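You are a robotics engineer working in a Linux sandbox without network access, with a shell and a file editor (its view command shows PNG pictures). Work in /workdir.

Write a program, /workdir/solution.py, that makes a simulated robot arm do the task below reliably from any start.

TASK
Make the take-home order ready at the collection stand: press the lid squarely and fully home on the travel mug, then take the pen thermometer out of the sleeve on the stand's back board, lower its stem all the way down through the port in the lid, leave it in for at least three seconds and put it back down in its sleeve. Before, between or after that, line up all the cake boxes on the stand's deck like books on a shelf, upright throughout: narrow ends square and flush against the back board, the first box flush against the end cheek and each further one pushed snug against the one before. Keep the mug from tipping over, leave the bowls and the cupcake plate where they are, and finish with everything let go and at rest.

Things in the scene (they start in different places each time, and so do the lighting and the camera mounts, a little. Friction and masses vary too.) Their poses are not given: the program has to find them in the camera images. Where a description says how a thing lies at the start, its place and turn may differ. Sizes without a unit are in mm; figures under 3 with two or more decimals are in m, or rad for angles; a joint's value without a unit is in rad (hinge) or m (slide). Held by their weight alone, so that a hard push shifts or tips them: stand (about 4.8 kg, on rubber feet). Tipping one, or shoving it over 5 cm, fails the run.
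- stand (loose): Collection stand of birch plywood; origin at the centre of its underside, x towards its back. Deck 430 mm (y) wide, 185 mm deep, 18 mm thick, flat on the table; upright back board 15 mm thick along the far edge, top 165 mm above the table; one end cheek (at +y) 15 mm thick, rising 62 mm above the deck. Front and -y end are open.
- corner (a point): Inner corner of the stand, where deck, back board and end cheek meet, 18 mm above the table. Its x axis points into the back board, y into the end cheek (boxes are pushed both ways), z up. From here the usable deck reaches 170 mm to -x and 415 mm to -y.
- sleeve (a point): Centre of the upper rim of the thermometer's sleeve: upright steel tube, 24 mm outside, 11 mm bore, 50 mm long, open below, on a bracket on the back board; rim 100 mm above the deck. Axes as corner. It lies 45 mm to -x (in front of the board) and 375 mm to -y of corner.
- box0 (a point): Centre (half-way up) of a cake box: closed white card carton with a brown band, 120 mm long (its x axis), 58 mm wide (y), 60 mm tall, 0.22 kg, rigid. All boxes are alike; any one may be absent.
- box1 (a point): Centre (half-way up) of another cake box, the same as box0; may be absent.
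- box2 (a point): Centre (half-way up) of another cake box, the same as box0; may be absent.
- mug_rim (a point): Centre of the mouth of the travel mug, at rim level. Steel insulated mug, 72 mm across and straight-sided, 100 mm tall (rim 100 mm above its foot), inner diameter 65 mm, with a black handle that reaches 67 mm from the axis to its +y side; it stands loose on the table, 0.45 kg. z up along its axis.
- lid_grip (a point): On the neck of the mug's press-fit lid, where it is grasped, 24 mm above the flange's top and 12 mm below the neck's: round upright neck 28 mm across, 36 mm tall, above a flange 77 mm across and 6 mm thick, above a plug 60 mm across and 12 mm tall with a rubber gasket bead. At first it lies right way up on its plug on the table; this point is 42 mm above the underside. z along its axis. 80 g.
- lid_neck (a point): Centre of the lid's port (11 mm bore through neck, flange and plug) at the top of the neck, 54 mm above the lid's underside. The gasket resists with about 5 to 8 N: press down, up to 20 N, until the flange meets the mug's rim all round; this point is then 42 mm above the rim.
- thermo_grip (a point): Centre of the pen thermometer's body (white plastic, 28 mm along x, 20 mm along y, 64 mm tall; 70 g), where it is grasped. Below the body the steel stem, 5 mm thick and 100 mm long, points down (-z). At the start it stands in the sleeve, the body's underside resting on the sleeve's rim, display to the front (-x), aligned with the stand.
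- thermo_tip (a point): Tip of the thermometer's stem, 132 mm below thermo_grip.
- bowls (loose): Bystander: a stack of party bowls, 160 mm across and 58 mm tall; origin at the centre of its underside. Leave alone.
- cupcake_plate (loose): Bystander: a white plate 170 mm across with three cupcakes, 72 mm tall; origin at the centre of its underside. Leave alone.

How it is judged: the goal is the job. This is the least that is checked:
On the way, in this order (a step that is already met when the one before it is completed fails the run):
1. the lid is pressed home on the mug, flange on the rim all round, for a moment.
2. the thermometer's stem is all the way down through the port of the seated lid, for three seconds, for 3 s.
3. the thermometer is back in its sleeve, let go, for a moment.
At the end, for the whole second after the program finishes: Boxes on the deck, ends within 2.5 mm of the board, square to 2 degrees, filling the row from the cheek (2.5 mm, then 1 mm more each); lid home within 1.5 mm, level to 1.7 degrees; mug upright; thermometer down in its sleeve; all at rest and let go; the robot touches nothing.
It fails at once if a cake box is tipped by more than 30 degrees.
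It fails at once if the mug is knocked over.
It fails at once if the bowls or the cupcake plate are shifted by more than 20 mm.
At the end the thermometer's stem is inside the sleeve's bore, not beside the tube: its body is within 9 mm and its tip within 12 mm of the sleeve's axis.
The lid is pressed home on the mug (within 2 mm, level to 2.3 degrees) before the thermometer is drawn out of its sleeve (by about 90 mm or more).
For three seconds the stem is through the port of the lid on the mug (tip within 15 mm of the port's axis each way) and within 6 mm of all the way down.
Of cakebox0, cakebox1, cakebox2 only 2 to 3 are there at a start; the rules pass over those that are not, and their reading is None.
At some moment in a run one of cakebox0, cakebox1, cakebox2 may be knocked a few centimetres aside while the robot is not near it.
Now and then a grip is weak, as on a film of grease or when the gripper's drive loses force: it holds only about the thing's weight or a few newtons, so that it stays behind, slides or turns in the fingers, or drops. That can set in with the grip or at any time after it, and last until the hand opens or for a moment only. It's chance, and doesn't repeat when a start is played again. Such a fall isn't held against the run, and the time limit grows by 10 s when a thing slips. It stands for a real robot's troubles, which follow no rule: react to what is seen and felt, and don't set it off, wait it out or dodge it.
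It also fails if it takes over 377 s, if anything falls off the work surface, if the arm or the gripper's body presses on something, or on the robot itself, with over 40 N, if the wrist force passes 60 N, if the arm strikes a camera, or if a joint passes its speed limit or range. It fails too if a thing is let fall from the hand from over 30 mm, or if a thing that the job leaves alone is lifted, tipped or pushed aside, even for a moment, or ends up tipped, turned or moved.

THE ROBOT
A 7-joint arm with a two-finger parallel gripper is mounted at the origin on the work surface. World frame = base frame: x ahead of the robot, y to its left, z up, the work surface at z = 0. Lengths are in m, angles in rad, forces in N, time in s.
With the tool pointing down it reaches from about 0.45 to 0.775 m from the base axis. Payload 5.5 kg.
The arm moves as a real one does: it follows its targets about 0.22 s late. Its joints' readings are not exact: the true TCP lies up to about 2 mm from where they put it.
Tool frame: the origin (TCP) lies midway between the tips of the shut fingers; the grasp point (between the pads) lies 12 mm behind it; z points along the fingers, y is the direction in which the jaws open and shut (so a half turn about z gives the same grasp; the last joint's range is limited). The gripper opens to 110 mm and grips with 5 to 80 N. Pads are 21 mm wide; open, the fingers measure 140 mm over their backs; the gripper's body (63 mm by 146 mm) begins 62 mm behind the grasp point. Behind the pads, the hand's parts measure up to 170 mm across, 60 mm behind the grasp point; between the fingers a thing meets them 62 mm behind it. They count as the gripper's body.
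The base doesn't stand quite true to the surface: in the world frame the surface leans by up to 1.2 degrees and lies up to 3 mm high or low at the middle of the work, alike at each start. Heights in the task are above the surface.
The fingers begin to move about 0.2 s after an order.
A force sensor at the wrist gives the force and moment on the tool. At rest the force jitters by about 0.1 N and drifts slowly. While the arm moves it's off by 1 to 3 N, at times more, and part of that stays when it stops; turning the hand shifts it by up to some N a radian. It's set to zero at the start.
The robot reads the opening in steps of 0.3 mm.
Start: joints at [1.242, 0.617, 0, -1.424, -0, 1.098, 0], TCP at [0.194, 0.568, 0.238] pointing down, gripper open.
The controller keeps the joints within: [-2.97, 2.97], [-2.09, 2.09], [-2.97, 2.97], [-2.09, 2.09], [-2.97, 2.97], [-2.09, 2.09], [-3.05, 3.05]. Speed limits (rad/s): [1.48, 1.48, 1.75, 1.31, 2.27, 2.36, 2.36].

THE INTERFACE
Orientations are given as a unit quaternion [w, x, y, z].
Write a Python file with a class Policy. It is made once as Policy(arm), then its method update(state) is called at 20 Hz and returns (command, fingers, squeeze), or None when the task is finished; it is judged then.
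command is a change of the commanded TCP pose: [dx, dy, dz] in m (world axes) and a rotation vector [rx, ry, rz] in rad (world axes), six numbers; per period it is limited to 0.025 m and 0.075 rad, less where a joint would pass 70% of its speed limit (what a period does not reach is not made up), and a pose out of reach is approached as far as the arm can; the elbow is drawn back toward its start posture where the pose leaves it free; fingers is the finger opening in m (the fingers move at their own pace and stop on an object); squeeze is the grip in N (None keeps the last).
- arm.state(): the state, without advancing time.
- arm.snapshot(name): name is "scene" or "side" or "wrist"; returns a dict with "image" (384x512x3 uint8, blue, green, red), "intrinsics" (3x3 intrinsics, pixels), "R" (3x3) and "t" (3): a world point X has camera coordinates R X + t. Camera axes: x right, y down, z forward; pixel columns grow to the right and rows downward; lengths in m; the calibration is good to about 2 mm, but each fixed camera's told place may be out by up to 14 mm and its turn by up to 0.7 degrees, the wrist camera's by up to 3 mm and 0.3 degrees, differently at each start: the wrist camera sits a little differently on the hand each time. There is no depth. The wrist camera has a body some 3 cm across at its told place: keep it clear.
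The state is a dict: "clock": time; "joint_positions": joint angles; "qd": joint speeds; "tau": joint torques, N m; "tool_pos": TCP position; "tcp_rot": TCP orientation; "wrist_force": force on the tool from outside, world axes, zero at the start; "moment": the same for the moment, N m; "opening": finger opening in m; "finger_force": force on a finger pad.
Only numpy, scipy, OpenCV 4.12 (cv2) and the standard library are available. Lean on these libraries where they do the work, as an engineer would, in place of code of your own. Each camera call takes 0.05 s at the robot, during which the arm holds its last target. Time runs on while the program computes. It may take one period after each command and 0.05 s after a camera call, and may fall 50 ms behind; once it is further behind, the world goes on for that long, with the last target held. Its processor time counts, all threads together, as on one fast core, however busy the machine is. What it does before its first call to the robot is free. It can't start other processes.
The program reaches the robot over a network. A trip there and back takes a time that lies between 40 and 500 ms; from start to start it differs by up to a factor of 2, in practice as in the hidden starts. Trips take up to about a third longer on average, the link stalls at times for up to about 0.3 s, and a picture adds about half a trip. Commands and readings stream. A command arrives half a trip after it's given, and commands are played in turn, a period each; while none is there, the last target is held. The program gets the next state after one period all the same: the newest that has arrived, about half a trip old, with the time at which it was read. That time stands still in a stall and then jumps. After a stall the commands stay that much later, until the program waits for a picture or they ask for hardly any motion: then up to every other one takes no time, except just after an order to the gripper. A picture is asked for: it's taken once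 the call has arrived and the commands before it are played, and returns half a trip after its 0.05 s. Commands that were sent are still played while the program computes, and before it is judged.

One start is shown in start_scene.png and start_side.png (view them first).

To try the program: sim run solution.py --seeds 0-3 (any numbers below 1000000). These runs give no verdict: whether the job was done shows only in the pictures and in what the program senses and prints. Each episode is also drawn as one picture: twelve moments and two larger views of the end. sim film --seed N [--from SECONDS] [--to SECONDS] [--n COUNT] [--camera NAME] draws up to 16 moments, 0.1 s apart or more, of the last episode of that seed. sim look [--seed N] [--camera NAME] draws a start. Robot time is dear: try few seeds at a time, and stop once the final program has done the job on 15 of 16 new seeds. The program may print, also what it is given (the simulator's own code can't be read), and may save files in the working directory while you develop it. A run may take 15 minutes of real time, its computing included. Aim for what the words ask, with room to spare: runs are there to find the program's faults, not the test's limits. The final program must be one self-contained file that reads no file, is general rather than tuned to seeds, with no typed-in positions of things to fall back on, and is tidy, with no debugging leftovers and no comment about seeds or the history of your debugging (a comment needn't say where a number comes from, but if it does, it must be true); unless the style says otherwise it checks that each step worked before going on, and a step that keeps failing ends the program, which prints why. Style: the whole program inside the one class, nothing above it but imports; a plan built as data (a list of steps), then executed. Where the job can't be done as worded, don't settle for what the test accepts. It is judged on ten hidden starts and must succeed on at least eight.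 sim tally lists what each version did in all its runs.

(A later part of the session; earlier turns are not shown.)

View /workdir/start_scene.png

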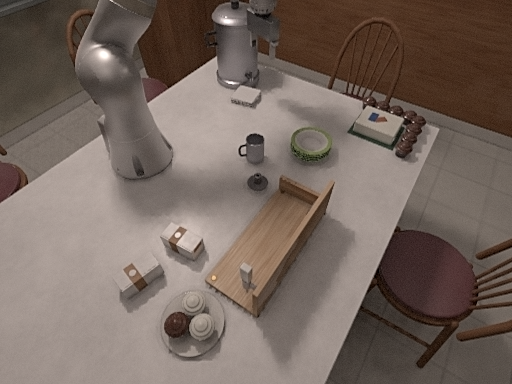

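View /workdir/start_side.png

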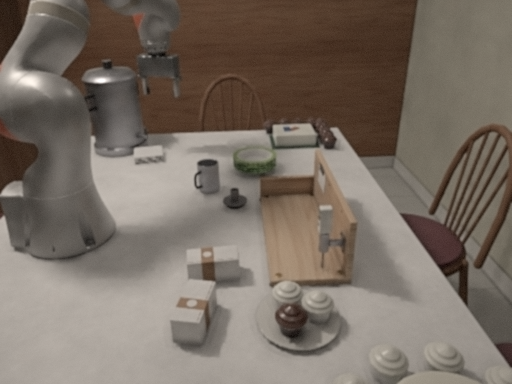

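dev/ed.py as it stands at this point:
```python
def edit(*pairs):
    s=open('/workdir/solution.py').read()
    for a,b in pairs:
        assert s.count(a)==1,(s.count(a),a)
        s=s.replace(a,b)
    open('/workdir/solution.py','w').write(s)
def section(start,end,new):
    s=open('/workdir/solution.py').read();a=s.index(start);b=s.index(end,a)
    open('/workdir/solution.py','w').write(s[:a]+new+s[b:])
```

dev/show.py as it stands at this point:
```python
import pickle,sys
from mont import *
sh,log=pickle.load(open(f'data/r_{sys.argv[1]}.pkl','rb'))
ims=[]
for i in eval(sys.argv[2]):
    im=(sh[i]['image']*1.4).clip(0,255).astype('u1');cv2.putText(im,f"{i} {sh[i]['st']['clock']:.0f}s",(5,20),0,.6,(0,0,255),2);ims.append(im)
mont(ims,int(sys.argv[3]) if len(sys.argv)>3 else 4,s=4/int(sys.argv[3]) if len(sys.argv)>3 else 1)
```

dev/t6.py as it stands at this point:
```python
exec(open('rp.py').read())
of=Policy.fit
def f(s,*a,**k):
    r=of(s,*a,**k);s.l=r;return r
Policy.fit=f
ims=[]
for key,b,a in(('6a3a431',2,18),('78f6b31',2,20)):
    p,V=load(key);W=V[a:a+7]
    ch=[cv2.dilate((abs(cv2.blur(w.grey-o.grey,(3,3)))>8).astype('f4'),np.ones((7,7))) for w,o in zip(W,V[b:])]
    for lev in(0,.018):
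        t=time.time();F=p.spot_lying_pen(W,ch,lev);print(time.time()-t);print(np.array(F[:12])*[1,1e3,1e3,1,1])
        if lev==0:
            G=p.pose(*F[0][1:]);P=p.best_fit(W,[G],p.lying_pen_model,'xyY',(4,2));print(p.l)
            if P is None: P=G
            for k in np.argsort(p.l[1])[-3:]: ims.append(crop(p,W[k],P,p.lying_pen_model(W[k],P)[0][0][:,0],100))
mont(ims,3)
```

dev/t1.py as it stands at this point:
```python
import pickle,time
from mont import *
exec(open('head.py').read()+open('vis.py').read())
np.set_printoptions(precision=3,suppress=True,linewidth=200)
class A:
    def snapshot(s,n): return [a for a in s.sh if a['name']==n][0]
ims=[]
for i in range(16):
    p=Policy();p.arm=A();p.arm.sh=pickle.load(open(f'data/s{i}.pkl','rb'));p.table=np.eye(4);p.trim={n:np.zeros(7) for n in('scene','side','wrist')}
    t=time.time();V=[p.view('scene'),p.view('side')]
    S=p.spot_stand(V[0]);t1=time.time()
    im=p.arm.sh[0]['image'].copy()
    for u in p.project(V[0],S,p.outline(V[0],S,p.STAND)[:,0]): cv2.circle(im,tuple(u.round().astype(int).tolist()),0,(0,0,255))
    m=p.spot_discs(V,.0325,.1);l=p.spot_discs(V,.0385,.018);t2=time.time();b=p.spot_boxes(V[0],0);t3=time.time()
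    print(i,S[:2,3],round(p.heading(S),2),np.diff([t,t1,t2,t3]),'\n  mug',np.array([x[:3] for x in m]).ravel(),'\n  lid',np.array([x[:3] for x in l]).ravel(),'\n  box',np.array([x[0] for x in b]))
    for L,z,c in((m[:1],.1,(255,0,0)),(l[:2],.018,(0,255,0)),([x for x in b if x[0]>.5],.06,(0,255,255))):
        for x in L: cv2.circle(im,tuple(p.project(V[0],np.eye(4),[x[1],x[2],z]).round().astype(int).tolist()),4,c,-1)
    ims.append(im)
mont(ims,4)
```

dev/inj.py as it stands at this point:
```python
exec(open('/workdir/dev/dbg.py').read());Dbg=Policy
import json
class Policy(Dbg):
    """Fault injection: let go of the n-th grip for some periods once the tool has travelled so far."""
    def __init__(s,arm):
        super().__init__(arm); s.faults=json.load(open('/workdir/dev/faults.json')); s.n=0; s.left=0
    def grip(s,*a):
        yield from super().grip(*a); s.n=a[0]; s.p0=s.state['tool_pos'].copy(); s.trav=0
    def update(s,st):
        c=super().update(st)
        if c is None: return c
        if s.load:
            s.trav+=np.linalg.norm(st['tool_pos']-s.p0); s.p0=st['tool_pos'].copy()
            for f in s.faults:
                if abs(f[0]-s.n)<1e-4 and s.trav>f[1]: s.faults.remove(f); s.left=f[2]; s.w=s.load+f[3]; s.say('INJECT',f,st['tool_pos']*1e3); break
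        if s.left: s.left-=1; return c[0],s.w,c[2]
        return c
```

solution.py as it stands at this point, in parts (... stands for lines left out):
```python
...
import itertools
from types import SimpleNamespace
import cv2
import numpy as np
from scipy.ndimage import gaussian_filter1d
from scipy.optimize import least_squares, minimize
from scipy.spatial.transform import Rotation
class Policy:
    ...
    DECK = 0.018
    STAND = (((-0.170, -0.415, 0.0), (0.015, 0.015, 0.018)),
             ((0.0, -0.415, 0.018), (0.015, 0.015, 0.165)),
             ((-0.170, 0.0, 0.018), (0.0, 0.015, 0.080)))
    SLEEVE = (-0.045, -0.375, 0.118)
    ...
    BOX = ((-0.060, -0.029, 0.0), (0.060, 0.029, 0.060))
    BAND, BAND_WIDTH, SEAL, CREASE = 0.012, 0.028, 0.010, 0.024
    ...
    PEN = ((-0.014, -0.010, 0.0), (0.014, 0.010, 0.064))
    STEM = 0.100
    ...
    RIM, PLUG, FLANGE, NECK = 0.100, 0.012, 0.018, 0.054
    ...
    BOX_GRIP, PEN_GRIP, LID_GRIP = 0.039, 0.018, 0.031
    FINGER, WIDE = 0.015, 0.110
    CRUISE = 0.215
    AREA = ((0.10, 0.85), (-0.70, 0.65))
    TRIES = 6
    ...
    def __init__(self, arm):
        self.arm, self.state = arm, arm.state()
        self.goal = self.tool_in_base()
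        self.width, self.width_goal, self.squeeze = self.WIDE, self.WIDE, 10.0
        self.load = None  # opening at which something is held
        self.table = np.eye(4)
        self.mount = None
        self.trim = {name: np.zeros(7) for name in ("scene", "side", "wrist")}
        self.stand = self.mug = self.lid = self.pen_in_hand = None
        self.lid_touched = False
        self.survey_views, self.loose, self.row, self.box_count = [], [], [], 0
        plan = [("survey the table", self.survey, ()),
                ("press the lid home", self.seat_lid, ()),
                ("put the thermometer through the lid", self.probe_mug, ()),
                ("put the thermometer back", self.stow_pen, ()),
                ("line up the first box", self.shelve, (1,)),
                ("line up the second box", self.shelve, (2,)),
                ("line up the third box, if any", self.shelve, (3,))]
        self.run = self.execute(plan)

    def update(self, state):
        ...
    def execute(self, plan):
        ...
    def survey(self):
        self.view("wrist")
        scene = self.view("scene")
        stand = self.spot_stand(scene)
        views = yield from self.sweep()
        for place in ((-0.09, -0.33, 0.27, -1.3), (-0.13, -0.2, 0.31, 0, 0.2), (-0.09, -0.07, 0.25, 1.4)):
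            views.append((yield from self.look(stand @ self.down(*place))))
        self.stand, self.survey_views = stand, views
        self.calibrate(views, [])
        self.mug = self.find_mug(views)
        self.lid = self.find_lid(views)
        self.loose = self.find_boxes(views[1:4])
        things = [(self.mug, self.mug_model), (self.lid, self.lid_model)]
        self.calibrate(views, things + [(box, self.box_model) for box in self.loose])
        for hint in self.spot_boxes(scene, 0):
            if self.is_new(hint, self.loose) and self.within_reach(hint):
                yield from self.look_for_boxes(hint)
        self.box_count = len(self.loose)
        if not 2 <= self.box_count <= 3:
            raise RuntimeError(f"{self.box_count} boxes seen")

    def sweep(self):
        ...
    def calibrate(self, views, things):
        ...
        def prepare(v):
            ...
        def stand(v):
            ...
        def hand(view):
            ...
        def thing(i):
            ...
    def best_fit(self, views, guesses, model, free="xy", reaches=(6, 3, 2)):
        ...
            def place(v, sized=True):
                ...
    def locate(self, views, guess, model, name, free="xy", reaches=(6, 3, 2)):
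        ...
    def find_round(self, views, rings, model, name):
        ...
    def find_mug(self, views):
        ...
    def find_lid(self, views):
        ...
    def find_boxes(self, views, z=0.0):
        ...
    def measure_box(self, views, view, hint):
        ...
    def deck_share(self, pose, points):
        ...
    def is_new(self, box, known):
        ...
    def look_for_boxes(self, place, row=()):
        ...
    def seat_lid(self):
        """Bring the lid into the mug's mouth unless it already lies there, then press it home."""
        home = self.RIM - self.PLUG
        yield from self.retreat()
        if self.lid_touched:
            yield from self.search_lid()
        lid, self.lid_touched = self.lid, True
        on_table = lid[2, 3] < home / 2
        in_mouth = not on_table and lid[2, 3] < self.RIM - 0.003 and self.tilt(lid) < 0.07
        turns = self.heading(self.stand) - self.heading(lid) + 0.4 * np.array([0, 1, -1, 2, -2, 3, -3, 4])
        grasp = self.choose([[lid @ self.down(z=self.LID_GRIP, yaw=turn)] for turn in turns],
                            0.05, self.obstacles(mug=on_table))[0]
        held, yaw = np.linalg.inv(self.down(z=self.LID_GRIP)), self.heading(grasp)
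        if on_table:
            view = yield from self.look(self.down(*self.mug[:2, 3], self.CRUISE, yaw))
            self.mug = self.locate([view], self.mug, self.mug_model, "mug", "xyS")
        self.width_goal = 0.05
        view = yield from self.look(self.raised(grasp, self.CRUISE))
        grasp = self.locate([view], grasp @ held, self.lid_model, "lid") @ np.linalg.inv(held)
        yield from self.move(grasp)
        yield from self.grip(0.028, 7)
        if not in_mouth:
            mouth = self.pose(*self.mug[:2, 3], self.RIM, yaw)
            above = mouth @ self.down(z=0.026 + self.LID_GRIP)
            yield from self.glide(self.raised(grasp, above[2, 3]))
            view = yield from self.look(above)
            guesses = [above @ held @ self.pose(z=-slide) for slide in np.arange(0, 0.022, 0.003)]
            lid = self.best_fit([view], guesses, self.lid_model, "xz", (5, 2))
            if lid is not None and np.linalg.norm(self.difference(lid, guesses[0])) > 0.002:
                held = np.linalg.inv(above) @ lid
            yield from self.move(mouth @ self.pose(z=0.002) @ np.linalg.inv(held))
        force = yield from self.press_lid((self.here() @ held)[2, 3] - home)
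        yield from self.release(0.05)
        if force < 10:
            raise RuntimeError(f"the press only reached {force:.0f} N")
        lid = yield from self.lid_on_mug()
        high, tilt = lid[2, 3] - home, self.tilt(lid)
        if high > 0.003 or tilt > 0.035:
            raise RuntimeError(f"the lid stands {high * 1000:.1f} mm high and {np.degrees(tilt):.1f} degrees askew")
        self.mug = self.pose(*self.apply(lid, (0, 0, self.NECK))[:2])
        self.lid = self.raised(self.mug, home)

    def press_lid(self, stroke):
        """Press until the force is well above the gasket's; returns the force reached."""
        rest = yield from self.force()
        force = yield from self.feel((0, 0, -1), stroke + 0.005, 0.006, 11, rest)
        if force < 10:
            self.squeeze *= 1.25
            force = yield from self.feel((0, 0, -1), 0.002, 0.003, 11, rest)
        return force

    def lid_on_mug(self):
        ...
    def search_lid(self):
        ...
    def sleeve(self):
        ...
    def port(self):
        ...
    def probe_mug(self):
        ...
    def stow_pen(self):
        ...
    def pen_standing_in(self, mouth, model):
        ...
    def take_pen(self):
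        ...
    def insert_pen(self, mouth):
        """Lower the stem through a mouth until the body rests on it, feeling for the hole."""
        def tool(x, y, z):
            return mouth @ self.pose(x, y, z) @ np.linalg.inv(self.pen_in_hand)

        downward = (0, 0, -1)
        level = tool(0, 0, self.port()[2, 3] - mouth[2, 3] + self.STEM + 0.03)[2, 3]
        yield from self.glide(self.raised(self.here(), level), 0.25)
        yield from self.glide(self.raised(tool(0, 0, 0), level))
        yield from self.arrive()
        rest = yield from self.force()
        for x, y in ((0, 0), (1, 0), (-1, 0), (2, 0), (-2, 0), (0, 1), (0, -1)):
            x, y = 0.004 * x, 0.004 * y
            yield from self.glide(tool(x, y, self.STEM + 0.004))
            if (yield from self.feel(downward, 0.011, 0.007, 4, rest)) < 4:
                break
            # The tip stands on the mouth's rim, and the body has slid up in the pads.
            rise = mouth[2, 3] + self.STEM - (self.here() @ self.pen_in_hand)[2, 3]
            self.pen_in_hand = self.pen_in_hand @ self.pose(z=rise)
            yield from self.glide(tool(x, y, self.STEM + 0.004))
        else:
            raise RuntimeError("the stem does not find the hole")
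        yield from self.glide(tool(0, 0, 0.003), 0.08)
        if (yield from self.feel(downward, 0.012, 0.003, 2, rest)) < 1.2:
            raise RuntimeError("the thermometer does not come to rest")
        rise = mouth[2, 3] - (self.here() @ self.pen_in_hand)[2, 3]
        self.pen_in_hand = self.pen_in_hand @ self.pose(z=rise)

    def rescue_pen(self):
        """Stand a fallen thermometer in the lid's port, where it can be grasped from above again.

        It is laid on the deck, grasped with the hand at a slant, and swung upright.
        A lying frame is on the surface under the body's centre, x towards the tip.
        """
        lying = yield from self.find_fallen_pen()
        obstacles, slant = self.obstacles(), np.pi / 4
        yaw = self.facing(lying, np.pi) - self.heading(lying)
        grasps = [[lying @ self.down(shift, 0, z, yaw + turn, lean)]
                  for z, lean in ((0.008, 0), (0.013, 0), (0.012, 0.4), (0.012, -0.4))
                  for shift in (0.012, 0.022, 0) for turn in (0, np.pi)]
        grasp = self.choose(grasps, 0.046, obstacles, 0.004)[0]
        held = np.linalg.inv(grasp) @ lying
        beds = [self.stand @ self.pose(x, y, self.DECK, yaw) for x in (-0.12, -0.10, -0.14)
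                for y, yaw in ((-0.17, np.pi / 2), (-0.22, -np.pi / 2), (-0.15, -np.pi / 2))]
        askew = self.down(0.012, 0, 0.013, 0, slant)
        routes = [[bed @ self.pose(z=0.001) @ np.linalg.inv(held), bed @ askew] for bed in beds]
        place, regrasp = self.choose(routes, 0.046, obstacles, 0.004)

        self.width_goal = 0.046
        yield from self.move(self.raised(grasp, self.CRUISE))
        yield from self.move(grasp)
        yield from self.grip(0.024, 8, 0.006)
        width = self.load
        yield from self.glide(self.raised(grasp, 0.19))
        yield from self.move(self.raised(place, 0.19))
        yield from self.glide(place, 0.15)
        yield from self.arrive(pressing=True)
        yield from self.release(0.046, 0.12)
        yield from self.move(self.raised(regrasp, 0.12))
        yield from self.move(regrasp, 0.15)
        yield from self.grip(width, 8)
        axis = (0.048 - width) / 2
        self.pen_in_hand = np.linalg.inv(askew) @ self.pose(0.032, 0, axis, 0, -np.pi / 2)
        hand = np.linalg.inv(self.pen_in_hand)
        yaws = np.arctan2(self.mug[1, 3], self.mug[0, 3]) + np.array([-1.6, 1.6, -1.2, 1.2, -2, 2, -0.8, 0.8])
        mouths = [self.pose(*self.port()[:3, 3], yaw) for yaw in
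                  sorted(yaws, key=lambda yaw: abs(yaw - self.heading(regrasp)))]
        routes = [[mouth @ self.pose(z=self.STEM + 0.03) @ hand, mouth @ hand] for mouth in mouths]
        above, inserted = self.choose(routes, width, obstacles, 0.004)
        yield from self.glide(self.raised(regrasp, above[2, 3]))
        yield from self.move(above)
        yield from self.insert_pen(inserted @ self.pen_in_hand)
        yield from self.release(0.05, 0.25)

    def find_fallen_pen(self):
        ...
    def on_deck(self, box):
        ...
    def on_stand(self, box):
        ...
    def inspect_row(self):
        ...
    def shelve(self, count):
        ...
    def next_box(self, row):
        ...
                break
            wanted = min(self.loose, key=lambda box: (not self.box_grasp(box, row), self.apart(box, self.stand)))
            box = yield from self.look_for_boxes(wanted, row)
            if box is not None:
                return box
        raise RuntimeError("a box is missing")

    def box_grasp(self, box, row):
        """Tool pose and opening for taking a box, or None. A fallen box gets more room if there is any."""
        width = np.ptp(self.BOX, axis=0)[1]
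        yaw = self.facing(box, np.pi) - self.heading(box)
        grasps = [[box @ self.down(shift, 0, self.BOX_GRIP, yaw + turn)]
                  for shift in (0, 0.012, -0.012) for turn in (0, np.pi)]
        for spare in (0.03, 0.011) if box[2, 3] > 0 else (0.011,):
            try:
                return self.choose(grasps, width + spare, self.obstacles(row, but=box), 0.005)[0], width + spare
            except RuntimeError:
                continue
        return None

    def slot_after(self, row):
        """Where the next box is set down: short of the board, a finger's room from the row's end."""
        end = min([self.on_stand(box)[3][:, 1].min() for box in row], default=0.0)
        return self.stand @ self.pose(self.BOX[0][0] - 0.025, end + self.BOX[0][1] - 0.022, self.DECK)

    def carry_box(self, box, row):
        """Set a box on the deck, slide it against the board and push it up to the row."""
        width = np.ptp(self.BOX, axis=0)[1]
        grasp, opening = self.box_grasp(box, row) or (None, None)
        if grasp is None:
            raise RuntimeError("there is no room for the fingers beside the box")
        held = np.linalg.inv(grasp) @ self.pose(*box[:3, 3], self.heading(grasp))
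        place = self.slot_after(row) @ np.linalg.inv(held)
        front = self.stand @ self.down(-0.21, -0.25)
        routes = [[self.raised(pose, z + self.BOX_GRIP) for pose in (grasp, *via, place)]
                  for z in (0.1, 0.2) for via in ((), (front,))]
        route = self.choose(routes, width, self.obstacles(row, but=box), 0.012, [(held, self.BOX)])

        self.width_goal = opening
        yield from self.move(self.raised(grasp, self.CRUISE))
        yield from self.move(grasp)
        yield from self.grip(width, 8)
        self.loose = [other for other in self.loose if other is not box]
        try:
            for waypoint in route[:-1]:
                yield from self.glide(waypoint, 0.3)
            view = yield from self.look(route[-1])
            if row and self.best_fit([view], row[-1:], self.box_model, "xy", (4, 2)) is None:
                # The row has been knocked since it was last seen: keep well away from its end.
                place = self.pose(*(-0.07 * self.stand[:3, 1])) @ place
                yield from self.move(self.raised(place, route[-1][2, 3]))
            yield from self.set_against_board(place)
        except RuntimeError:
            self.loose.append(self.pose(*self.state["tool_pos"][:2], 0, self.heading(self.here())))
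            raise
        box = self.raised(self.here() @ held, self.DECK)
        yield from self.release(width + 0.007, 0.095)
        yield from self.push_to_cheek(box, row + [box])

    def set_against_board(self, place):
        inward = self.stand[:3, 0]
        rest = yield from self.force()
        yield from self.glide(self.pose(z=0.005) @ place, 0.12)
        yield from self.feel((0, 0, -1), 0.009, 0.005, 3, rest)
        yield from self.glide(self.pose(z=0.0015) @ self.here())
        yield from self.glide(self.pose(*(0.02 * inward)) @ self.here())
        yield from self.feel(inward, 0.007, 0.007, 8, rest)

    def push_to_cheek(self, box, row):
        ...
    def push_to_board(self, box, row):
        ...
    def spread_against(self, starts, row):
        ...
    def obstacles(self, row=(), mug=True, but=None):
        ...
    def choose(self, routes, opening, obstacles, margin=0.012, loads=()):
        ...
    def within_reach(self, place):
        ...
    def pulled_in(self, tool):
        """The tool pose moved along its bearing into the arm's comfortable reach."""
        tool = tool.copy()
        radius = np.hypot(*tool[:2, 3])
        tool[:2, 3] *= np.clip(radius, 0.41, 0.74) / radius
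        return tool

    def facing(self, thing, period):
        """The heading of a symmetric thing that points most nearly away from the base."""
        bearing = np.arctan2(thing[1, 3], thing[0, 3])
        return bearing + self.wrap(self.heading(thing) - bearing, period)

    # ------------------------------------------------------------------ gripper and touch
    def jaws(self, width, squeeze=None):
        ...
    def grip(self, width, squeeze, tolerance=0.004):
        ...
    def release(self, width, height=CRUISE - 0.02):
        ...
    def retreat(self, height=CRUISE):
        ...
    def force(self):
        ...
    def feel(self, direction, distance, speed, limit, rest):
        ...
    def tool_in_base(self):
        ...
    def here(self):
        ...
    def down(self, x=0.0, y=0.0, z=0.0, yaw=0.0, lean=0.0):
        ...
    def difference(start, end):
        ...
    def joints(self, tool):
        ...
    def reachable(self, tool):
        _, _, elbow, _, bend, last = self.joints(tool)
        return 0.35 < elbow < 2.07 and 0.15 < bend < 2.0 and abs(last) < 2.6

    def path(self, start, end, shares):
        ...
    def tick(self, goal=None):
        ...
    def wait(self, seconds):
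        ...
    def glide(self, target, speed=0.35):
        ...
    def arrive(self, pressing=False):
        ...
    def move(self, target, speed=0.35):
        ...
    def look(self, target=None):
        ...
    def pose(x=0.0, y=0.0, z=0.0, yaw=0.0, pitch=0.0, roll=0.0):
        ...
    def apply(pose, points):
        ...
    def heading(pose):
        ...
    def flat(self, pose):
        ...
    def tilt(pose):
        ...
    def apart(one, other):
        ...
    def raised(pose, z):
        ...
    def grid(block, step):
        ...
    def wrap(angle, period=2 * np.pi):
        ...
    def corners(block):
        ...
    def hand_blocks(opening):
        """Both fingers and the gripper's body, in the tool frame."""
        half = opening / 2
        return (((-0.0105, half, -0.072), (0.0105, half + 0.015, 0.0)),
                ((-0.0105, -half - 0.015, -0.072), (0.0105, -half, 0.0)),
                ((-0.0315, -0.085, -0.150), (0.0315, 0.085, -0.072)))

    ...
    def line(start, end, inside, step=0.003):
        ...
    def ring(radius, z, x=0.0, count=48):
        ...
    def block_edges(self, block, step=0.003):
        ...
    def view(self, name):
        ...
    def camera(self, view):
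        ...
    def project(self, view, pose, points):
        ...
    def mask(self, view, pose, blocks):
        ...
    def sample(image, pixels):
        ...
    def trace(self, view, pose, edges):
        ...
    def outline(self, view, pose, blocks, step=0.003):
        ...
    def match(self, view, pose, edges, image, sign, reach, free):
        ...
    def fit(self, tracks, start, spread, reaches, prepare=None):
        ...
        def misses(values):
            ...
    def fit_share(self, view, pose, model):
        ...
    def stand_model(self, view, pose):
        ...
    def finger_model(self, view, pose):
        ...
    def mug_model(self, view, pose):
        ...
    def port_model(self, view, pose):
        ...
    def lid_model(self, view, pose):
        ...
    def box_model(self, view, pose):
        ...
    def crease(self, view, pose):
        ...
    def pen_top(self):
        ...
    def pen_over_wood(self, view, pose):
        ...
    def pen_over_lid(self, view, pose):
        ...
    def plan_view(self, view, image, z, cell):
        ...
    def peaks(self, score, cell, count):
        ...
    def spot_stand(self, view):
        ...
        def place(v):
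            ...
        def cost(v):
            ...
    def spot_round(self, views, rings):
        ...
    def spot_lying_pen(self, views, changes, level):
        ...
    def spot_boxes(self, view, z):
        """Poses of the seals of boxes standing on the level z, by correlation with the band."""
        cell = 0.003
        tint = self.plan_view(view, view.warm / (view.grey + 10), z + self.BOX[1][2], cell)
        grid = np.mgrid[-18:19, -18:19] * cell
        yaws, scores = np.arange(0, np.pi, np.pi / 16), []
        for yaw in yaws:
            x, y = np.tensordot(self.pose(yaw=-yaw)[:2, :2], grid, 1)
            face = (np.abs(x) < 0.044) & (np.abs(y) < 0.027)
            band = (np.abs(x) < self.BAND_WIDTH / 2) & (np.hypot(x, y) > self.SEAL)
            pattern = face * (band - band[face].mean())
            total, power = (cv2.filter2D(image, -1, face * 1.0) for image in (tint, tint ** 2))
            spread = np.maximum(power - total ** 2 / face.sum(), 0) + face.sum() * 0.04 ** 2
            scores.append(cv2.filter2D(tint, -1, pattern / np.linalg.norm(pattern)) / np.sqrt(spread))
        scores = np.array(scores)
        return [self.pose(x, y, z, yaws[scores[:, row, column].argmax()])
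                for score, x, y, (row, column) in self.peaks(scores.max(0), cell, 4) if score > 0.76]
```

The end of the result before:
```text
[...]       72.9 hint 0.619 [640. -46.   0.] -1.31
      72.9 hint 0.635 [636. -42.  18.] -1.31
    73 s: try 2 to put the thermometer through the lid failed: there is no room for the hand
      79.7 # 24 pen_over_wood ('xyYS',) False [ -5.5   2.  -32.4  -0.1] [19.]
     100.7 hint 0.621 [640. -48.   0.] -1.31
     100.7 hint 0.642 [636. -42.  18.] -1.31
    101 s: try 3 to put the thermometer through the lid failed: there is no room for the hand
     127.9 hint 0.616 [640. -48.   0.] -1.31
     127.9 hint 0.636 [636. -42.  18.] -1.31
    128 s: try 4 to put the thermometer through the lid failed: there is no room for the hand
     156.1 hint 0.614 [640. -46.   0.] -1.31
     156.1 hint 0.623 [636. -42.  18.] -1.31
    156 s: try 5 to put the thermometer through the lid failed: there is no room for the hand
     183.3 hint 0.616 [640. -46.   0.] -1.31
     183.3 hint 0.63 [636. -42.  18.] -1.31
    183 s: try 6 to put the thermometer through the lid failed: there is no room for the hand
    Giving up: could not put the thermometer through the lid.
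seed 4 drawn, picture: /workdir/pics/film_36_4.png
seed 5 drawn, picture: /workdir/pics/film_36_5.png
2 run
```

```bash
cd /workdir/dev; python3 - <<'E'
from ed import *
section('        if not in_mouth:\n','        yield from self.release(0.05)\n','''        if not in_mouth:
            # The lid travels high enough to clear the mug even if it slides down in the pads.
            mouth = self.pose(*self.mug[:2, 3], self.RIM, yaw) @ np.linalg.inv(held)
            yield from self.glide(self.raised(grasp, mouth[2, 3] + 0.026))
            yield from self.move(self.pose(z=0.026) @ mouth)
        rest = yield from self.force()
        if not in_mouth:
            yield from self.glide(self.pose(z=0.002) @ mouth, 0.04)
        force = yield from self.press_lid((self.here() @ held)[2, 3] - home, rest)
''')
edit(('''    def press_lid(self, stroke):
        """Press until the force is well above the gasket's; returns the force reached."""
        rest = yield from self.force()
''','''    def press_lid(self, stroke, rest):
        """Press until the force is well above the gasket's; returns the force reached."""
'''),
("self.feel(inward, 0.007, 0.007, 8, rest)","self.feel(inward, 0.009, 0.007, 8, rest)"),
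('''        yield from self.glide(tool(0, 0, 0.003), 0.08)
''','''        stroke = (tool(0, 0, 0.006) - self.here())[:3, 3]
        depth = np.linalg.norm(stroke)
        if (yield from self.feel(stroke / depth, depth, 0.035, 6, rest)) > 6:
            if self.here()[2, 3] > tool(0, 0, 0.012)[2, 3]:
                raise RuntimeError("the stem is stopped on its way down")
'''),
("self.feel(downward, 0.012, 0.003, 2, rest)","self.feel(downward, 0.016, 0.004, 2, rest)"),
('''        half = opening / 2
''','''        half, wide = opening / 2, max(0.073, opening / 2 + 0.03)
'''),
("((-0.0315, -0.085, -0.150), (0.0315, 0.085, -0.072))","((-0.0315, -wide, -0.150), (0.0315, wide, -0.072))"),
)
E
cat > t7.py <<'E'
exec(open('rp.py').read())
op=Policy.peaks
def pk(s,sc,c,n):
    r=op(s,sc,c,n)
    if n>1: print(i,[(round(a,2),round(x,2),round(y,2)) for a,x,y,_ in op(s,sc,c,6)])
    return r
Policy.peaks=pk
for i in range(16):
    sh=pickle.load(open(f'data/s{i}.pkl','rb'));p=Policy(SimpleNamespace(state=lambda:sh[0]['st'],snapshot=lambda n:sh[0]));p.spot_boxes(p.view('scene'),0)
E
python3 t7.py; echo '[[0.058,0.17,8,0.002],[0.058,0.3,1,0.0012],[0.020,0.3,1,0.0012]]' > faults.json; cd ..;  sim run dev/inj.py --seeds 9,13 2>&1 | cut -c1-170
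```

```text
0 [(0.84, 0.32, -0.29), (0.81, 0.42, -0.06), (0.65, 0.71, 0.19), (0.6, 0.51, 0.4), (0.59, 0.36, -0.3), (0.58, 0.45, -0.1)]
1 [(0.87, 0.42, -0.17), (0.85, 0.36, -0.38), (0.68, 0.68, 0.29), (0.62, 0.67, 0.39), (0.62, 0.56, 0.36), (0.59, 0.85, 0.58)]
2 [(0.88, 0.47, -0.5), (0.84, 0.42, -0.2), (0.68, 0.85, 0.61), (0.68, 0.7, 0.25), (0.64, 0.85, 0.54), (0.64, 0.59, 0.33)]
3 [(0.88, 0.57, -0.38), (0.85, 0.39, -0.26), (0.7, 0.85, 0.58), (0.69, 0.85, 0.65), (0.67, 0.69, 0.23), (0.61, 0.54, 0.32)]
4 [(0.83, 0.45, -0.02), (0.83, 0.4, -0.16), (0.65, 0.69, 0.23), (0.62, 0.5, 0.37), (0.6, 0.61, 0.43), (0.55, 0.85, 0.53)]
5 [(0.86, 0.39, -0.4), (0.83, 0.37, -0.23), (0.65, 0.59, 0.29), (0.63, 0.67, 0.16), (0.58, 0.63, 0.1), (0.57, 0.65, 0.34)]
6 [(0.84, 0.49, -0.29), (0.83, 0.34, -0.34), (0.81, 0.42, -0.06), (0.69, 0.68, 0.29), (0.66, 0.85, 0.6), (0.6, 0.84, 0.65)]
7 [(0.86, 0.49, -0.45), (0.82, 0.41, -0.11), (0.59, 0.65, 0.4), (0.57, 0.85, 0.6), (0.56, 0.85, 0.53), (0.54, 0.62, 0.49)]
8 [(0.83, 0.28, -0.35), (0.83, 0.43, -0.23), (0.7, 0.69, 0.25), (0.6, 0.32, -0.38), (0.6, 0.64, 0.42), (0.56, 0.54, 0.37)]
9 [(0.88, 0.53, -0.47), (0.84, 0.39, -0.24), (0.83, 0.41, -0.08), (0.63, 0.67, 0.21), (0.6, 0.53, 0.38), (0.6, 0.61, 0.36)]
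10 [(0.79, 0.35, -0.25), (0.77, 0.44, -0.08), (0.6, 0.69, 0.19), (0.55, 0.85, 0.6), (0.53, 0.59, 0.4), (0.52, 0.58, 0.47)]
11 [(0.86, 0.49, -0.33), (0.83, 0.3, -0.36), (0.63, 0.66, 0.22), (0.61, 0.63, 0.34), (0.6, 0.54, 0.3), (0.57, 0.51, 0.33)]
12 [(0.84, 0.42, -0.17), (0.84, 0.32, -0.36), (0.67, 0.85, 0.58), (0.66, 0.68, 0.29), (0.65, 0.65, 0.4), (0.64, 0.85, 0.63)]
13 [(0.86, 0.38, -0.46), (0.83, 0.45, -0.04), (0.76, 0.85, 0.59), (0.65, 0.85, 0.65), (0.65, 0.68, 0.21), (0.59, 0.47, -0.47)]
14 [(0.84, 0.48, -0.35), (0.84, 0.31, -0.33), (0.81, 0.41, -0.2), (0.64, 0.67, 0.24), (0.61, 0.5, 0.36), (0.6, 0.61, 0.4)]
15 [(0.87, 0.32, -0.33), (0.85, 0.38, -0.18), (0.73, 0.85, 0.6), (0.7, 0.85, 0.65), (0.68, 0.72, 0.25), (0.62, 0.67, 0.4)]
seed 9: ran (193.99 s, 9.64 s of it while the program computed)
  peaks (forces smoothed over 0.04 s; joint_speed as a share of its limit): {'wrist_N': 17.13, 'joint_speed': 0.47}
  printed:
      18.1 # 8 mug_model ('xyS',) True [  0.6  -0.9 -16.1] [100. 100.   0.   0.   0.   0.   0.]
      18.1 # 8 lid_model ('xyS',) True [-0.2  0.2  5.6] [76. 85. 85.  0.  0.  0. 89.]
      18.1 key 982ea35 table [  1.5 -16.7 999.9   2.2] trim [ 1.5  2.5 -1.5 -3.6  1.9  1.3 -1.7] things 4
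      29.3 # 10 mug_model ('xyS',) True [ 1.1  0.  -8. ] [100.]
      31.6 # 11 lid_model ('xy',) True [ 0.7 -0.5] [79.]
      34.6 jaws 27.2 7.0
      42.4 feel 19.0 went 16.2 F 16.3 [-1.1 -0.2 16.3]
      46.6 # 13 lid_model ('xyzPR',) True [ 0.4 -0.3  0.3 -3.5 -7.7] [99. 92.]
      50.2 # 14 pen_over_wood ('xyYS',) True [ -0.2   0.9  -1.6 -25.9] [89.]
      53.5 jaws 19.8 7.0
      55.7 INJECT [0.02, 0.3, 1, 0.0012] [663.  -77.8 295. ]
      56.1 finger force 0.0
      60.4 feel 11.0 went 10.8 F 1.1 [ 0.  -0.   0.2]
      64.0 feel 87.2 went 87.5 F 16.2 [-0.5 -1.1 16.2]
      64.4 feel 16.0 went 0.2 F 16.2 [-0.1 -1.4 15.8]
      75.0 feel 11.0 went 10.8 F 0.8 [ 0.  -0.3  0.2]
      78.1 feel 87.2 went 87.5 F 1.0 [-0.1 -0.1  0.2]
      80.1 feel 16.0 went 4.6 F 15.5 [-2.5  1.7 15.5]
      83.2 # 15 pen_over_wood ('xyYS',) True [ -0.3   0.6 -15.7 -24.8] [91.]
      90.2 jaws 58.0 8.0
      92.0 INJECT [0.058, 0.17, 8, 0.002] [502.  -38.1 142.5]
      92.5 finger force 0.0
      92.5 INJECT [0.058, 0.3, 1, 0.0012] [588.6  50.3 141.3]
    93 s: try 1 to line up the first box failed: it slipped out of the fingers
      95.1 # 17 row [array([38.3, 39.7,  2.3])]
      99.6 jaws 58.0 8.0
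     105.2 feel 9.0 went 7.0 F 18.3 [-2.7 -0.1 18.3]
     108.1 feel 9.0 went 9.1 F 16.6 [-16.6  -0.5   4.3]
     113.1 jaws 58.9 6.0
     117.1 # 19 row [array([-0.4,  0.1, -0. ])]
     127.3 jaws 58.0 8.0
    128 s: try 1 to line up the second box failed: it slipped out of the fingers
     131.6 # 22 row [array([-0.4,  0. , -0.2])]
     138.9 jaws 58.0 8.0
     143.6 # 24 box_model ('xy',) True [-0.3 -0.1] [100.]
     147.0 feel 9.0 went 5.7 F 17.7 [-2.6  0.7 17.7]
     149.8 feel 9.0 went 9.1 F 16.4 [-16.4  -0.1   5.5]
     154.8 jaws 59.8 6.0
     158.8 # 25 row [array([-0.4, -0. ,  0.1]), array([-0.3,  0.2,  0.1])]
    162 s: try 1 to line up the third box, if any failed: there is no room for the fingers beside the box
     164.9 # 27 row [array([-0.4,  0.1, -0.4]), array([-0.4,  0.2, -0. ])]
    168 s: try 2 to line up the third box, if any failed: there is no room for the fingers beside the box
     171.0 # 29 row [array([-0.4,  0.1, -0.2]), array([-0.4,  0.1,  0.1])]
    174 s: try 3 to line up the third box, if any failed: there is no room for the fingers beside the box
     177.1 # 31 row [array([-0.4,  0.1, -0.2]), array([-0.4,  0.2, -0.1])]
    180 s: try 4 to line up the third box, if any failed: there is no room for the fingers beside the box
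     183.0 # 33 row [array([-0.4,  0.1, -0.2]), array([-0.4,  0.2,  0.1])]
    186 s: try 5 to line up the third box, if any failed: there is no room for the fingers beside the box
     188.8 # 35 row [array([-0.4,  0.1, -0.2]), array([-0.4,  0.2, -0. ])]
    192 s: try 6 to line up the third box, if any failed: there is no room for the fingers beside the box
    Giving up: could not line up the third box, if any.
seed 13: ran (152.22 s, 5.34 s of it while the program computed)
  peaks (forces smoothed over 0.04 s; joint_speed as a share of its limit): {'wrist_N': 17.97, 'joint_speed': 0.47}
  printed:
      17.1 # 8 mug_model ('xyS',) True [  0.8  -0.3 -16.6] [ 94. 100.   0.   0.   0.   0.   0.]
      17.1 # 8 lid_model ('xyS',) True [-1.7  0.3 -3.1] [86. 85. 74.  0.  0.  0. 89.]
      17.1 key b690e35 table [  3.5 -15.8 999.9  -0.5] trim [ 1.6  2.4 -1.  -1.4  3.7 -0.4  4.1] things 4
      23.9 # 9 mug_model ('xyS',) True [ 0.8 -0.2 -6.1] [98.]
      26.3 # 10 lid_model ('xy',) True [ 0.9 -0.4] [82.]
      29.2 jaws 26.9 7.0
      37.1 feel 19.0 went 16.8 F 16.1 [-1.2 -1.5 16.1]
      40.9 # 12 lid_model ('xyzPR',) True [ 0.7 -0.3  0.7 -4.8 -4.6] [90. 89.]
      44.7 # 13 pen_over_wood ('xyYS',) True [ -0.2   0.7  -5.3 -17.8] [91.]
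      47.9 jaws 19.8 7.0
      50.1 INJECT [0.02, 0.3, 1, 0.0012] [634.4 -66.3 293.2]
      50.4 finger force 0.0
      54.8 feel 11.0 went 10.8 F 0.3 [-0.1  0.  -0.1]
      58.3 feel 87.2 went 87.5 F 16.2 [-0.7 -2.6 16.2]
      59.0 feel 16.0 went 0.2 F 16.6 [-0.8 -2.6 16.6]
      70.1 feel 11.0 went 10.9 F 1.0 [-0.1 -0.2  0.2]
      73.3 feel 87.1 went 87.5 F 0.7 [-0.  -0.  -0.1]
      75.1 feel 16.0 went 4.0 F 14.9 [-1.9  1.  14.9]
      78.2 # 14 pen_over_wood ('xyYS',) True [  0.5   0.5  -1.5 -11.3] [91.]
      84.2 jaws 58.0 8.0
      86.2 INJECT [0.058, 0.17, 8, 0.002] [517.4  16.6 139.8]
      86.6 finger force 0.0
    87 s: try 1 to line up the first box failed: it slipped out of the fingers
      89.2 # 16 row [array([71.1, 70.3, 23.1])]
      96.5 jaws 108.6 1.0
     102.0 # 17 row [array([23.6, 74.3, 20. ])]
     106.3 jaws 58.0 8.0
     112.0 feel 9.0 went 6.5 F 18.6 [-3.9 -1.1 18.6]
     114.6 feel 9.0 went 8.7 F 16.4 [-16.4   1.4   5.1]
     119.4 jaws 58.6 6.0
     123.2 # 19 row [array([-0.1, -0. ,  0.2])]
     131.9 jaws 58.0 8.0
     134.1 INJECT [0.058, 0.3, 1, 0.0012] [ 474.8 -185.3  143. ]
     134.4 finger force 0.0
     136.3 # 22 box_model ('xy',) True [ 0.2 -0.4] [77.]
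     138.6 feel 9.0 went 0.2 F 19.2 [-0.7  2.9 19.1]
     141.7 feel 9.0 went 9.1 F 14.5 [-14.5   0.1   8.9]
     146.4 jaws 59.2 6.0
     150.2 # 23 row [array([-0.1, -0. ,  0.2]), array([-0.1,  0.2,  0.1])]
    151 s: the order is ready.
seed 9 drawn, picture: /workdir/pics/film_38_9.png
seed 13 drawn, picture: /workdir/pics/film_38_13.png
2 run
```

```bash
cd /workdir/dev; python3 show.py 982ea35 "[9,16,17,20,21,22,23,26]"; cat > t6.py <<'E'
exec(open('rp.py').read())
p,V=load('982ea35')
print(p.stand[:3,3],p.heading(p.stand))
for i in(9,26):
  B=p.find_boxes([V[i]]);print([(b[:3,3],p.heading(b)) for b in B])
p.loose=B
for b in B: print(p.box_grasp(b,[]),p.joints(p.table@b@p.down(z=.039,yaw=p.facing(b,np.pi)-p.heading(b))))
E
python3 t6.py
```

View /workdir/m.png

```text
[0.69 0.13 0.  ] 0.06834723900751184
[(array([ 0.53, -0.48,  0.  ]), np.float64(0.35811611367471957))]
[(array([ 0.34, -0.19,  0.  ]), np.float64(-1.0068968125170135))]
None [-0.5   0.62  2.16 -0.04  0.36  0.55]
```

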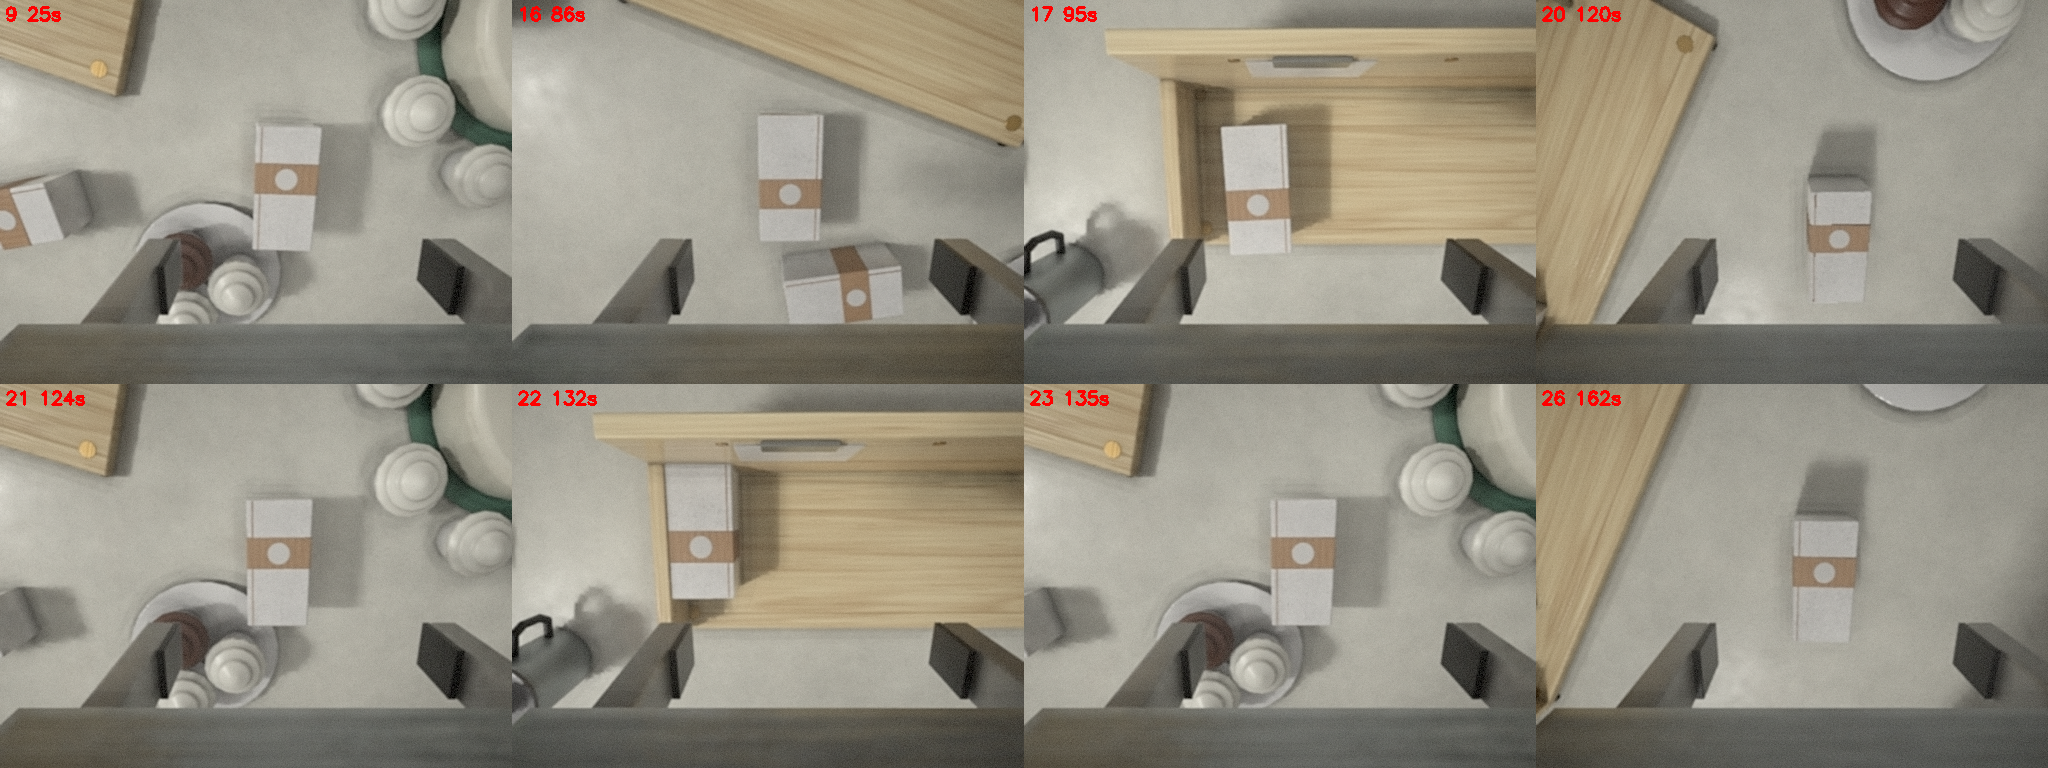

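```bash
cd /workdir/dev; python3 - <<'E'
from ed import *
section('    def box_grasp(self','    def slot_after(self','''    def box_grasp(self, box, row):
        """Tool pose and opening for taking a box, or None. A fallen box gets more room if there is any."""
        yaw = self.facing(box, np.pi) - self.heading(box)
        grasps = [[self.tipped_out(box @ self.down(shift, 0, self.BOX_GRIP, yaw + turn), angle)]
                  for angle in (0, 0.07, 0.14, 0.21) for shift in (0, 0.012, -0.012) for turn in (0, np.pi)]
        for spare in (0.03, 0.011) if box[2, 3] > 0 else (0.011,):
            opening = 2 * self.BOX[1][1] + spare
            try:
                return self.choose(grasps, opening, self.obstacles(row, but=box), 0.005)[0], opening
            except RuntimeError:
                continue
        return None

''')
edit(('''        held = np.linalg.inv(grasp) @ self.pose(*box[:3, 3], self.heading(grasp))
        place = self.slot_after(row) @ np.linalg.inv(held)
''','''        held = self.held_pose(grasp, box)
        # A leaning hand would bring the camera to the board, so it only gets the box onto the deck.
        upright = abs(held[0, 2]) < 0.02
        place = self.slot_after(row) @ self.pose(0 if upright else -0.03) @ np.linalg.inv(held)
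'''),
("yield from self.set_against_board(place)\n","yield from self.set_down(place, upright)\n"),
('''        yield from self.push_to_cheek(box, row + [box])
''','''        if upright:
            yield from self.push_to_cheek(box, row + [box])
'''),
('''    def set_against_board(self, place):
        inward = self.stand[:3, 0]
''','''    def set_down(self, place, against_board):
'''),
('''        yield from self.glide(self.pose(*(0.02 * inward)) @ self.here())
        yield from self.feel(inward, 0.009, 0.007, 8, rest)
''','''        if against_board:
            inward = self.stand[:3, 0]
            yield from self.glide(self.pose(*(0.02 * inward)) @ self.here())
            yield from self.feel(inward, 0.009, 0.007, 8, rest)
'''),
("self.grip(width, 8)\n        self.loose","self.grip(width, 7)\n        self.loose"),
('''    def facing(self''','''    def tipped_out(self, tool, angle):
        """The tool turned about its tip so that the wrist is further from the base."""
        frame = self.pose(*tool[:3, 3], np.arctan2(tool[1, 3], tool[0, 3]))
        return frame @ self.pose(pitch=angle) @ np.linalg.inv(frame) @ tool

    def held_pose(self, grasp, thing):
        """An upright thing's pose in the hand once the pads have squared it, x along the pads."""
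        yaw = self.heading(grasp)
        lean = np.arcsin(grasp[:2, 2] @ (np.cos(yaw), np.sin(yaw)))
        return np.linalg.inv(self.down(*grasp[:3, 3], yaw, lean)) @ self.pose(*thing[:3, 3], yaw)

    def facing(self'''),
('''        grasp = self.choose([[lid @ self.down(z=self.LID_GRIP, yaw=turn)] for turn in turns],
                            0.05, self.obstacles(mug=on_table))[0]
        held, yaw = np.linalg.inv(self.down(z=self.LID_GRIP)), self.heading(grasp)
''','''        grasps = [[lid @ self.down(0, 0, self.LID_GRIP, turn, lean)] for lean in (0, -0.2) for turn in turns]
        grasp = self.choose(grasps, 0.05, self.obstacles(mug=on_table))[0]
        yaw = self.heading(grasp)
        held = np.linalg.inv(grasp) @ lid @ self.pose(yaw=yaw - self.heading(lid))
'''),
("elbow < 2.07","elbow < 2.08"),
("cell, 4) if score > 0.76]","cell, 5) if score > 0.73]"),
("self.find_boxes(views[1:4])","self.find_boxes(views[1:5])"),
('''        self.trim = {name: np.zeros(7) for name in ("scene", "side", "wrist")}''','''        self.trim = {"scene": np.zeros(7), "wrist": np.zeros(7)}'''))
E
cat > gain.py <<'E'
exec(open('/workdir/dev/dbg.py').read());Dbg=Policy
class Policy(Dbg):
    def execute(s,plan):
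        yield from s.survey()
        box=yield from s.next_box([]); g,o=s.box_grasp(box,[]); s.width_goal=o
        yield from s.move(s.raised(g,s.CRUISE)); yield from s.move(g); yield from s.grip(.058,7); w=s.load; s.load=None
        for d in (5,3,2,1.5,1,.6,.3):
            s.width_goal=w-d/1000; yield from s.wait(1.1); print(d,s.state['opening'],s.state['finger_force'])
E
cd ..; sim run dev/gain.py --seeds 1 | cut -c1-150
```

```text
seed 1: ran (36.29 s, 3.58 s of it while the program computed)
  peaks (forces smoothed over 0.04 s; joint_speed as a share of its limit): {'wrist_N': 1.73, 'joint_speed': 0.44}
  printed:
      17.4 # 8 mug_model ('xyS',) True [  0.4  -1.3 -12.5] [100. 100.   0.   0.   0.   0.   0.]
      17.4 # 8 lid_model ('xyS',) True [ 0.1  0.6 -3. ] [80. 86. 63.  0.  0.  0. 95.]
      17.4 key 72b6837 table [  1.8 -16.4 999.9   1.2] trim [-1.6  2.8 -0.5 -4.6  0.7 -3.3  0.2] things 4
      26.9 jaws 58.0 7.0
    5 0.058016 6.99694387614727
    3 0.058016 6.999714821577072
    2 0.058016 6.99973963201046
    1.5 0.058016 6.999724879860878
    1 0.058016 6.999734714627266
    0.6 0.058016 6.999757960438728
    0.3 0.058016 6.9997888058424
seed 1 drawn, picture: /workdir/pics/film_39_1.png
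1 run
```

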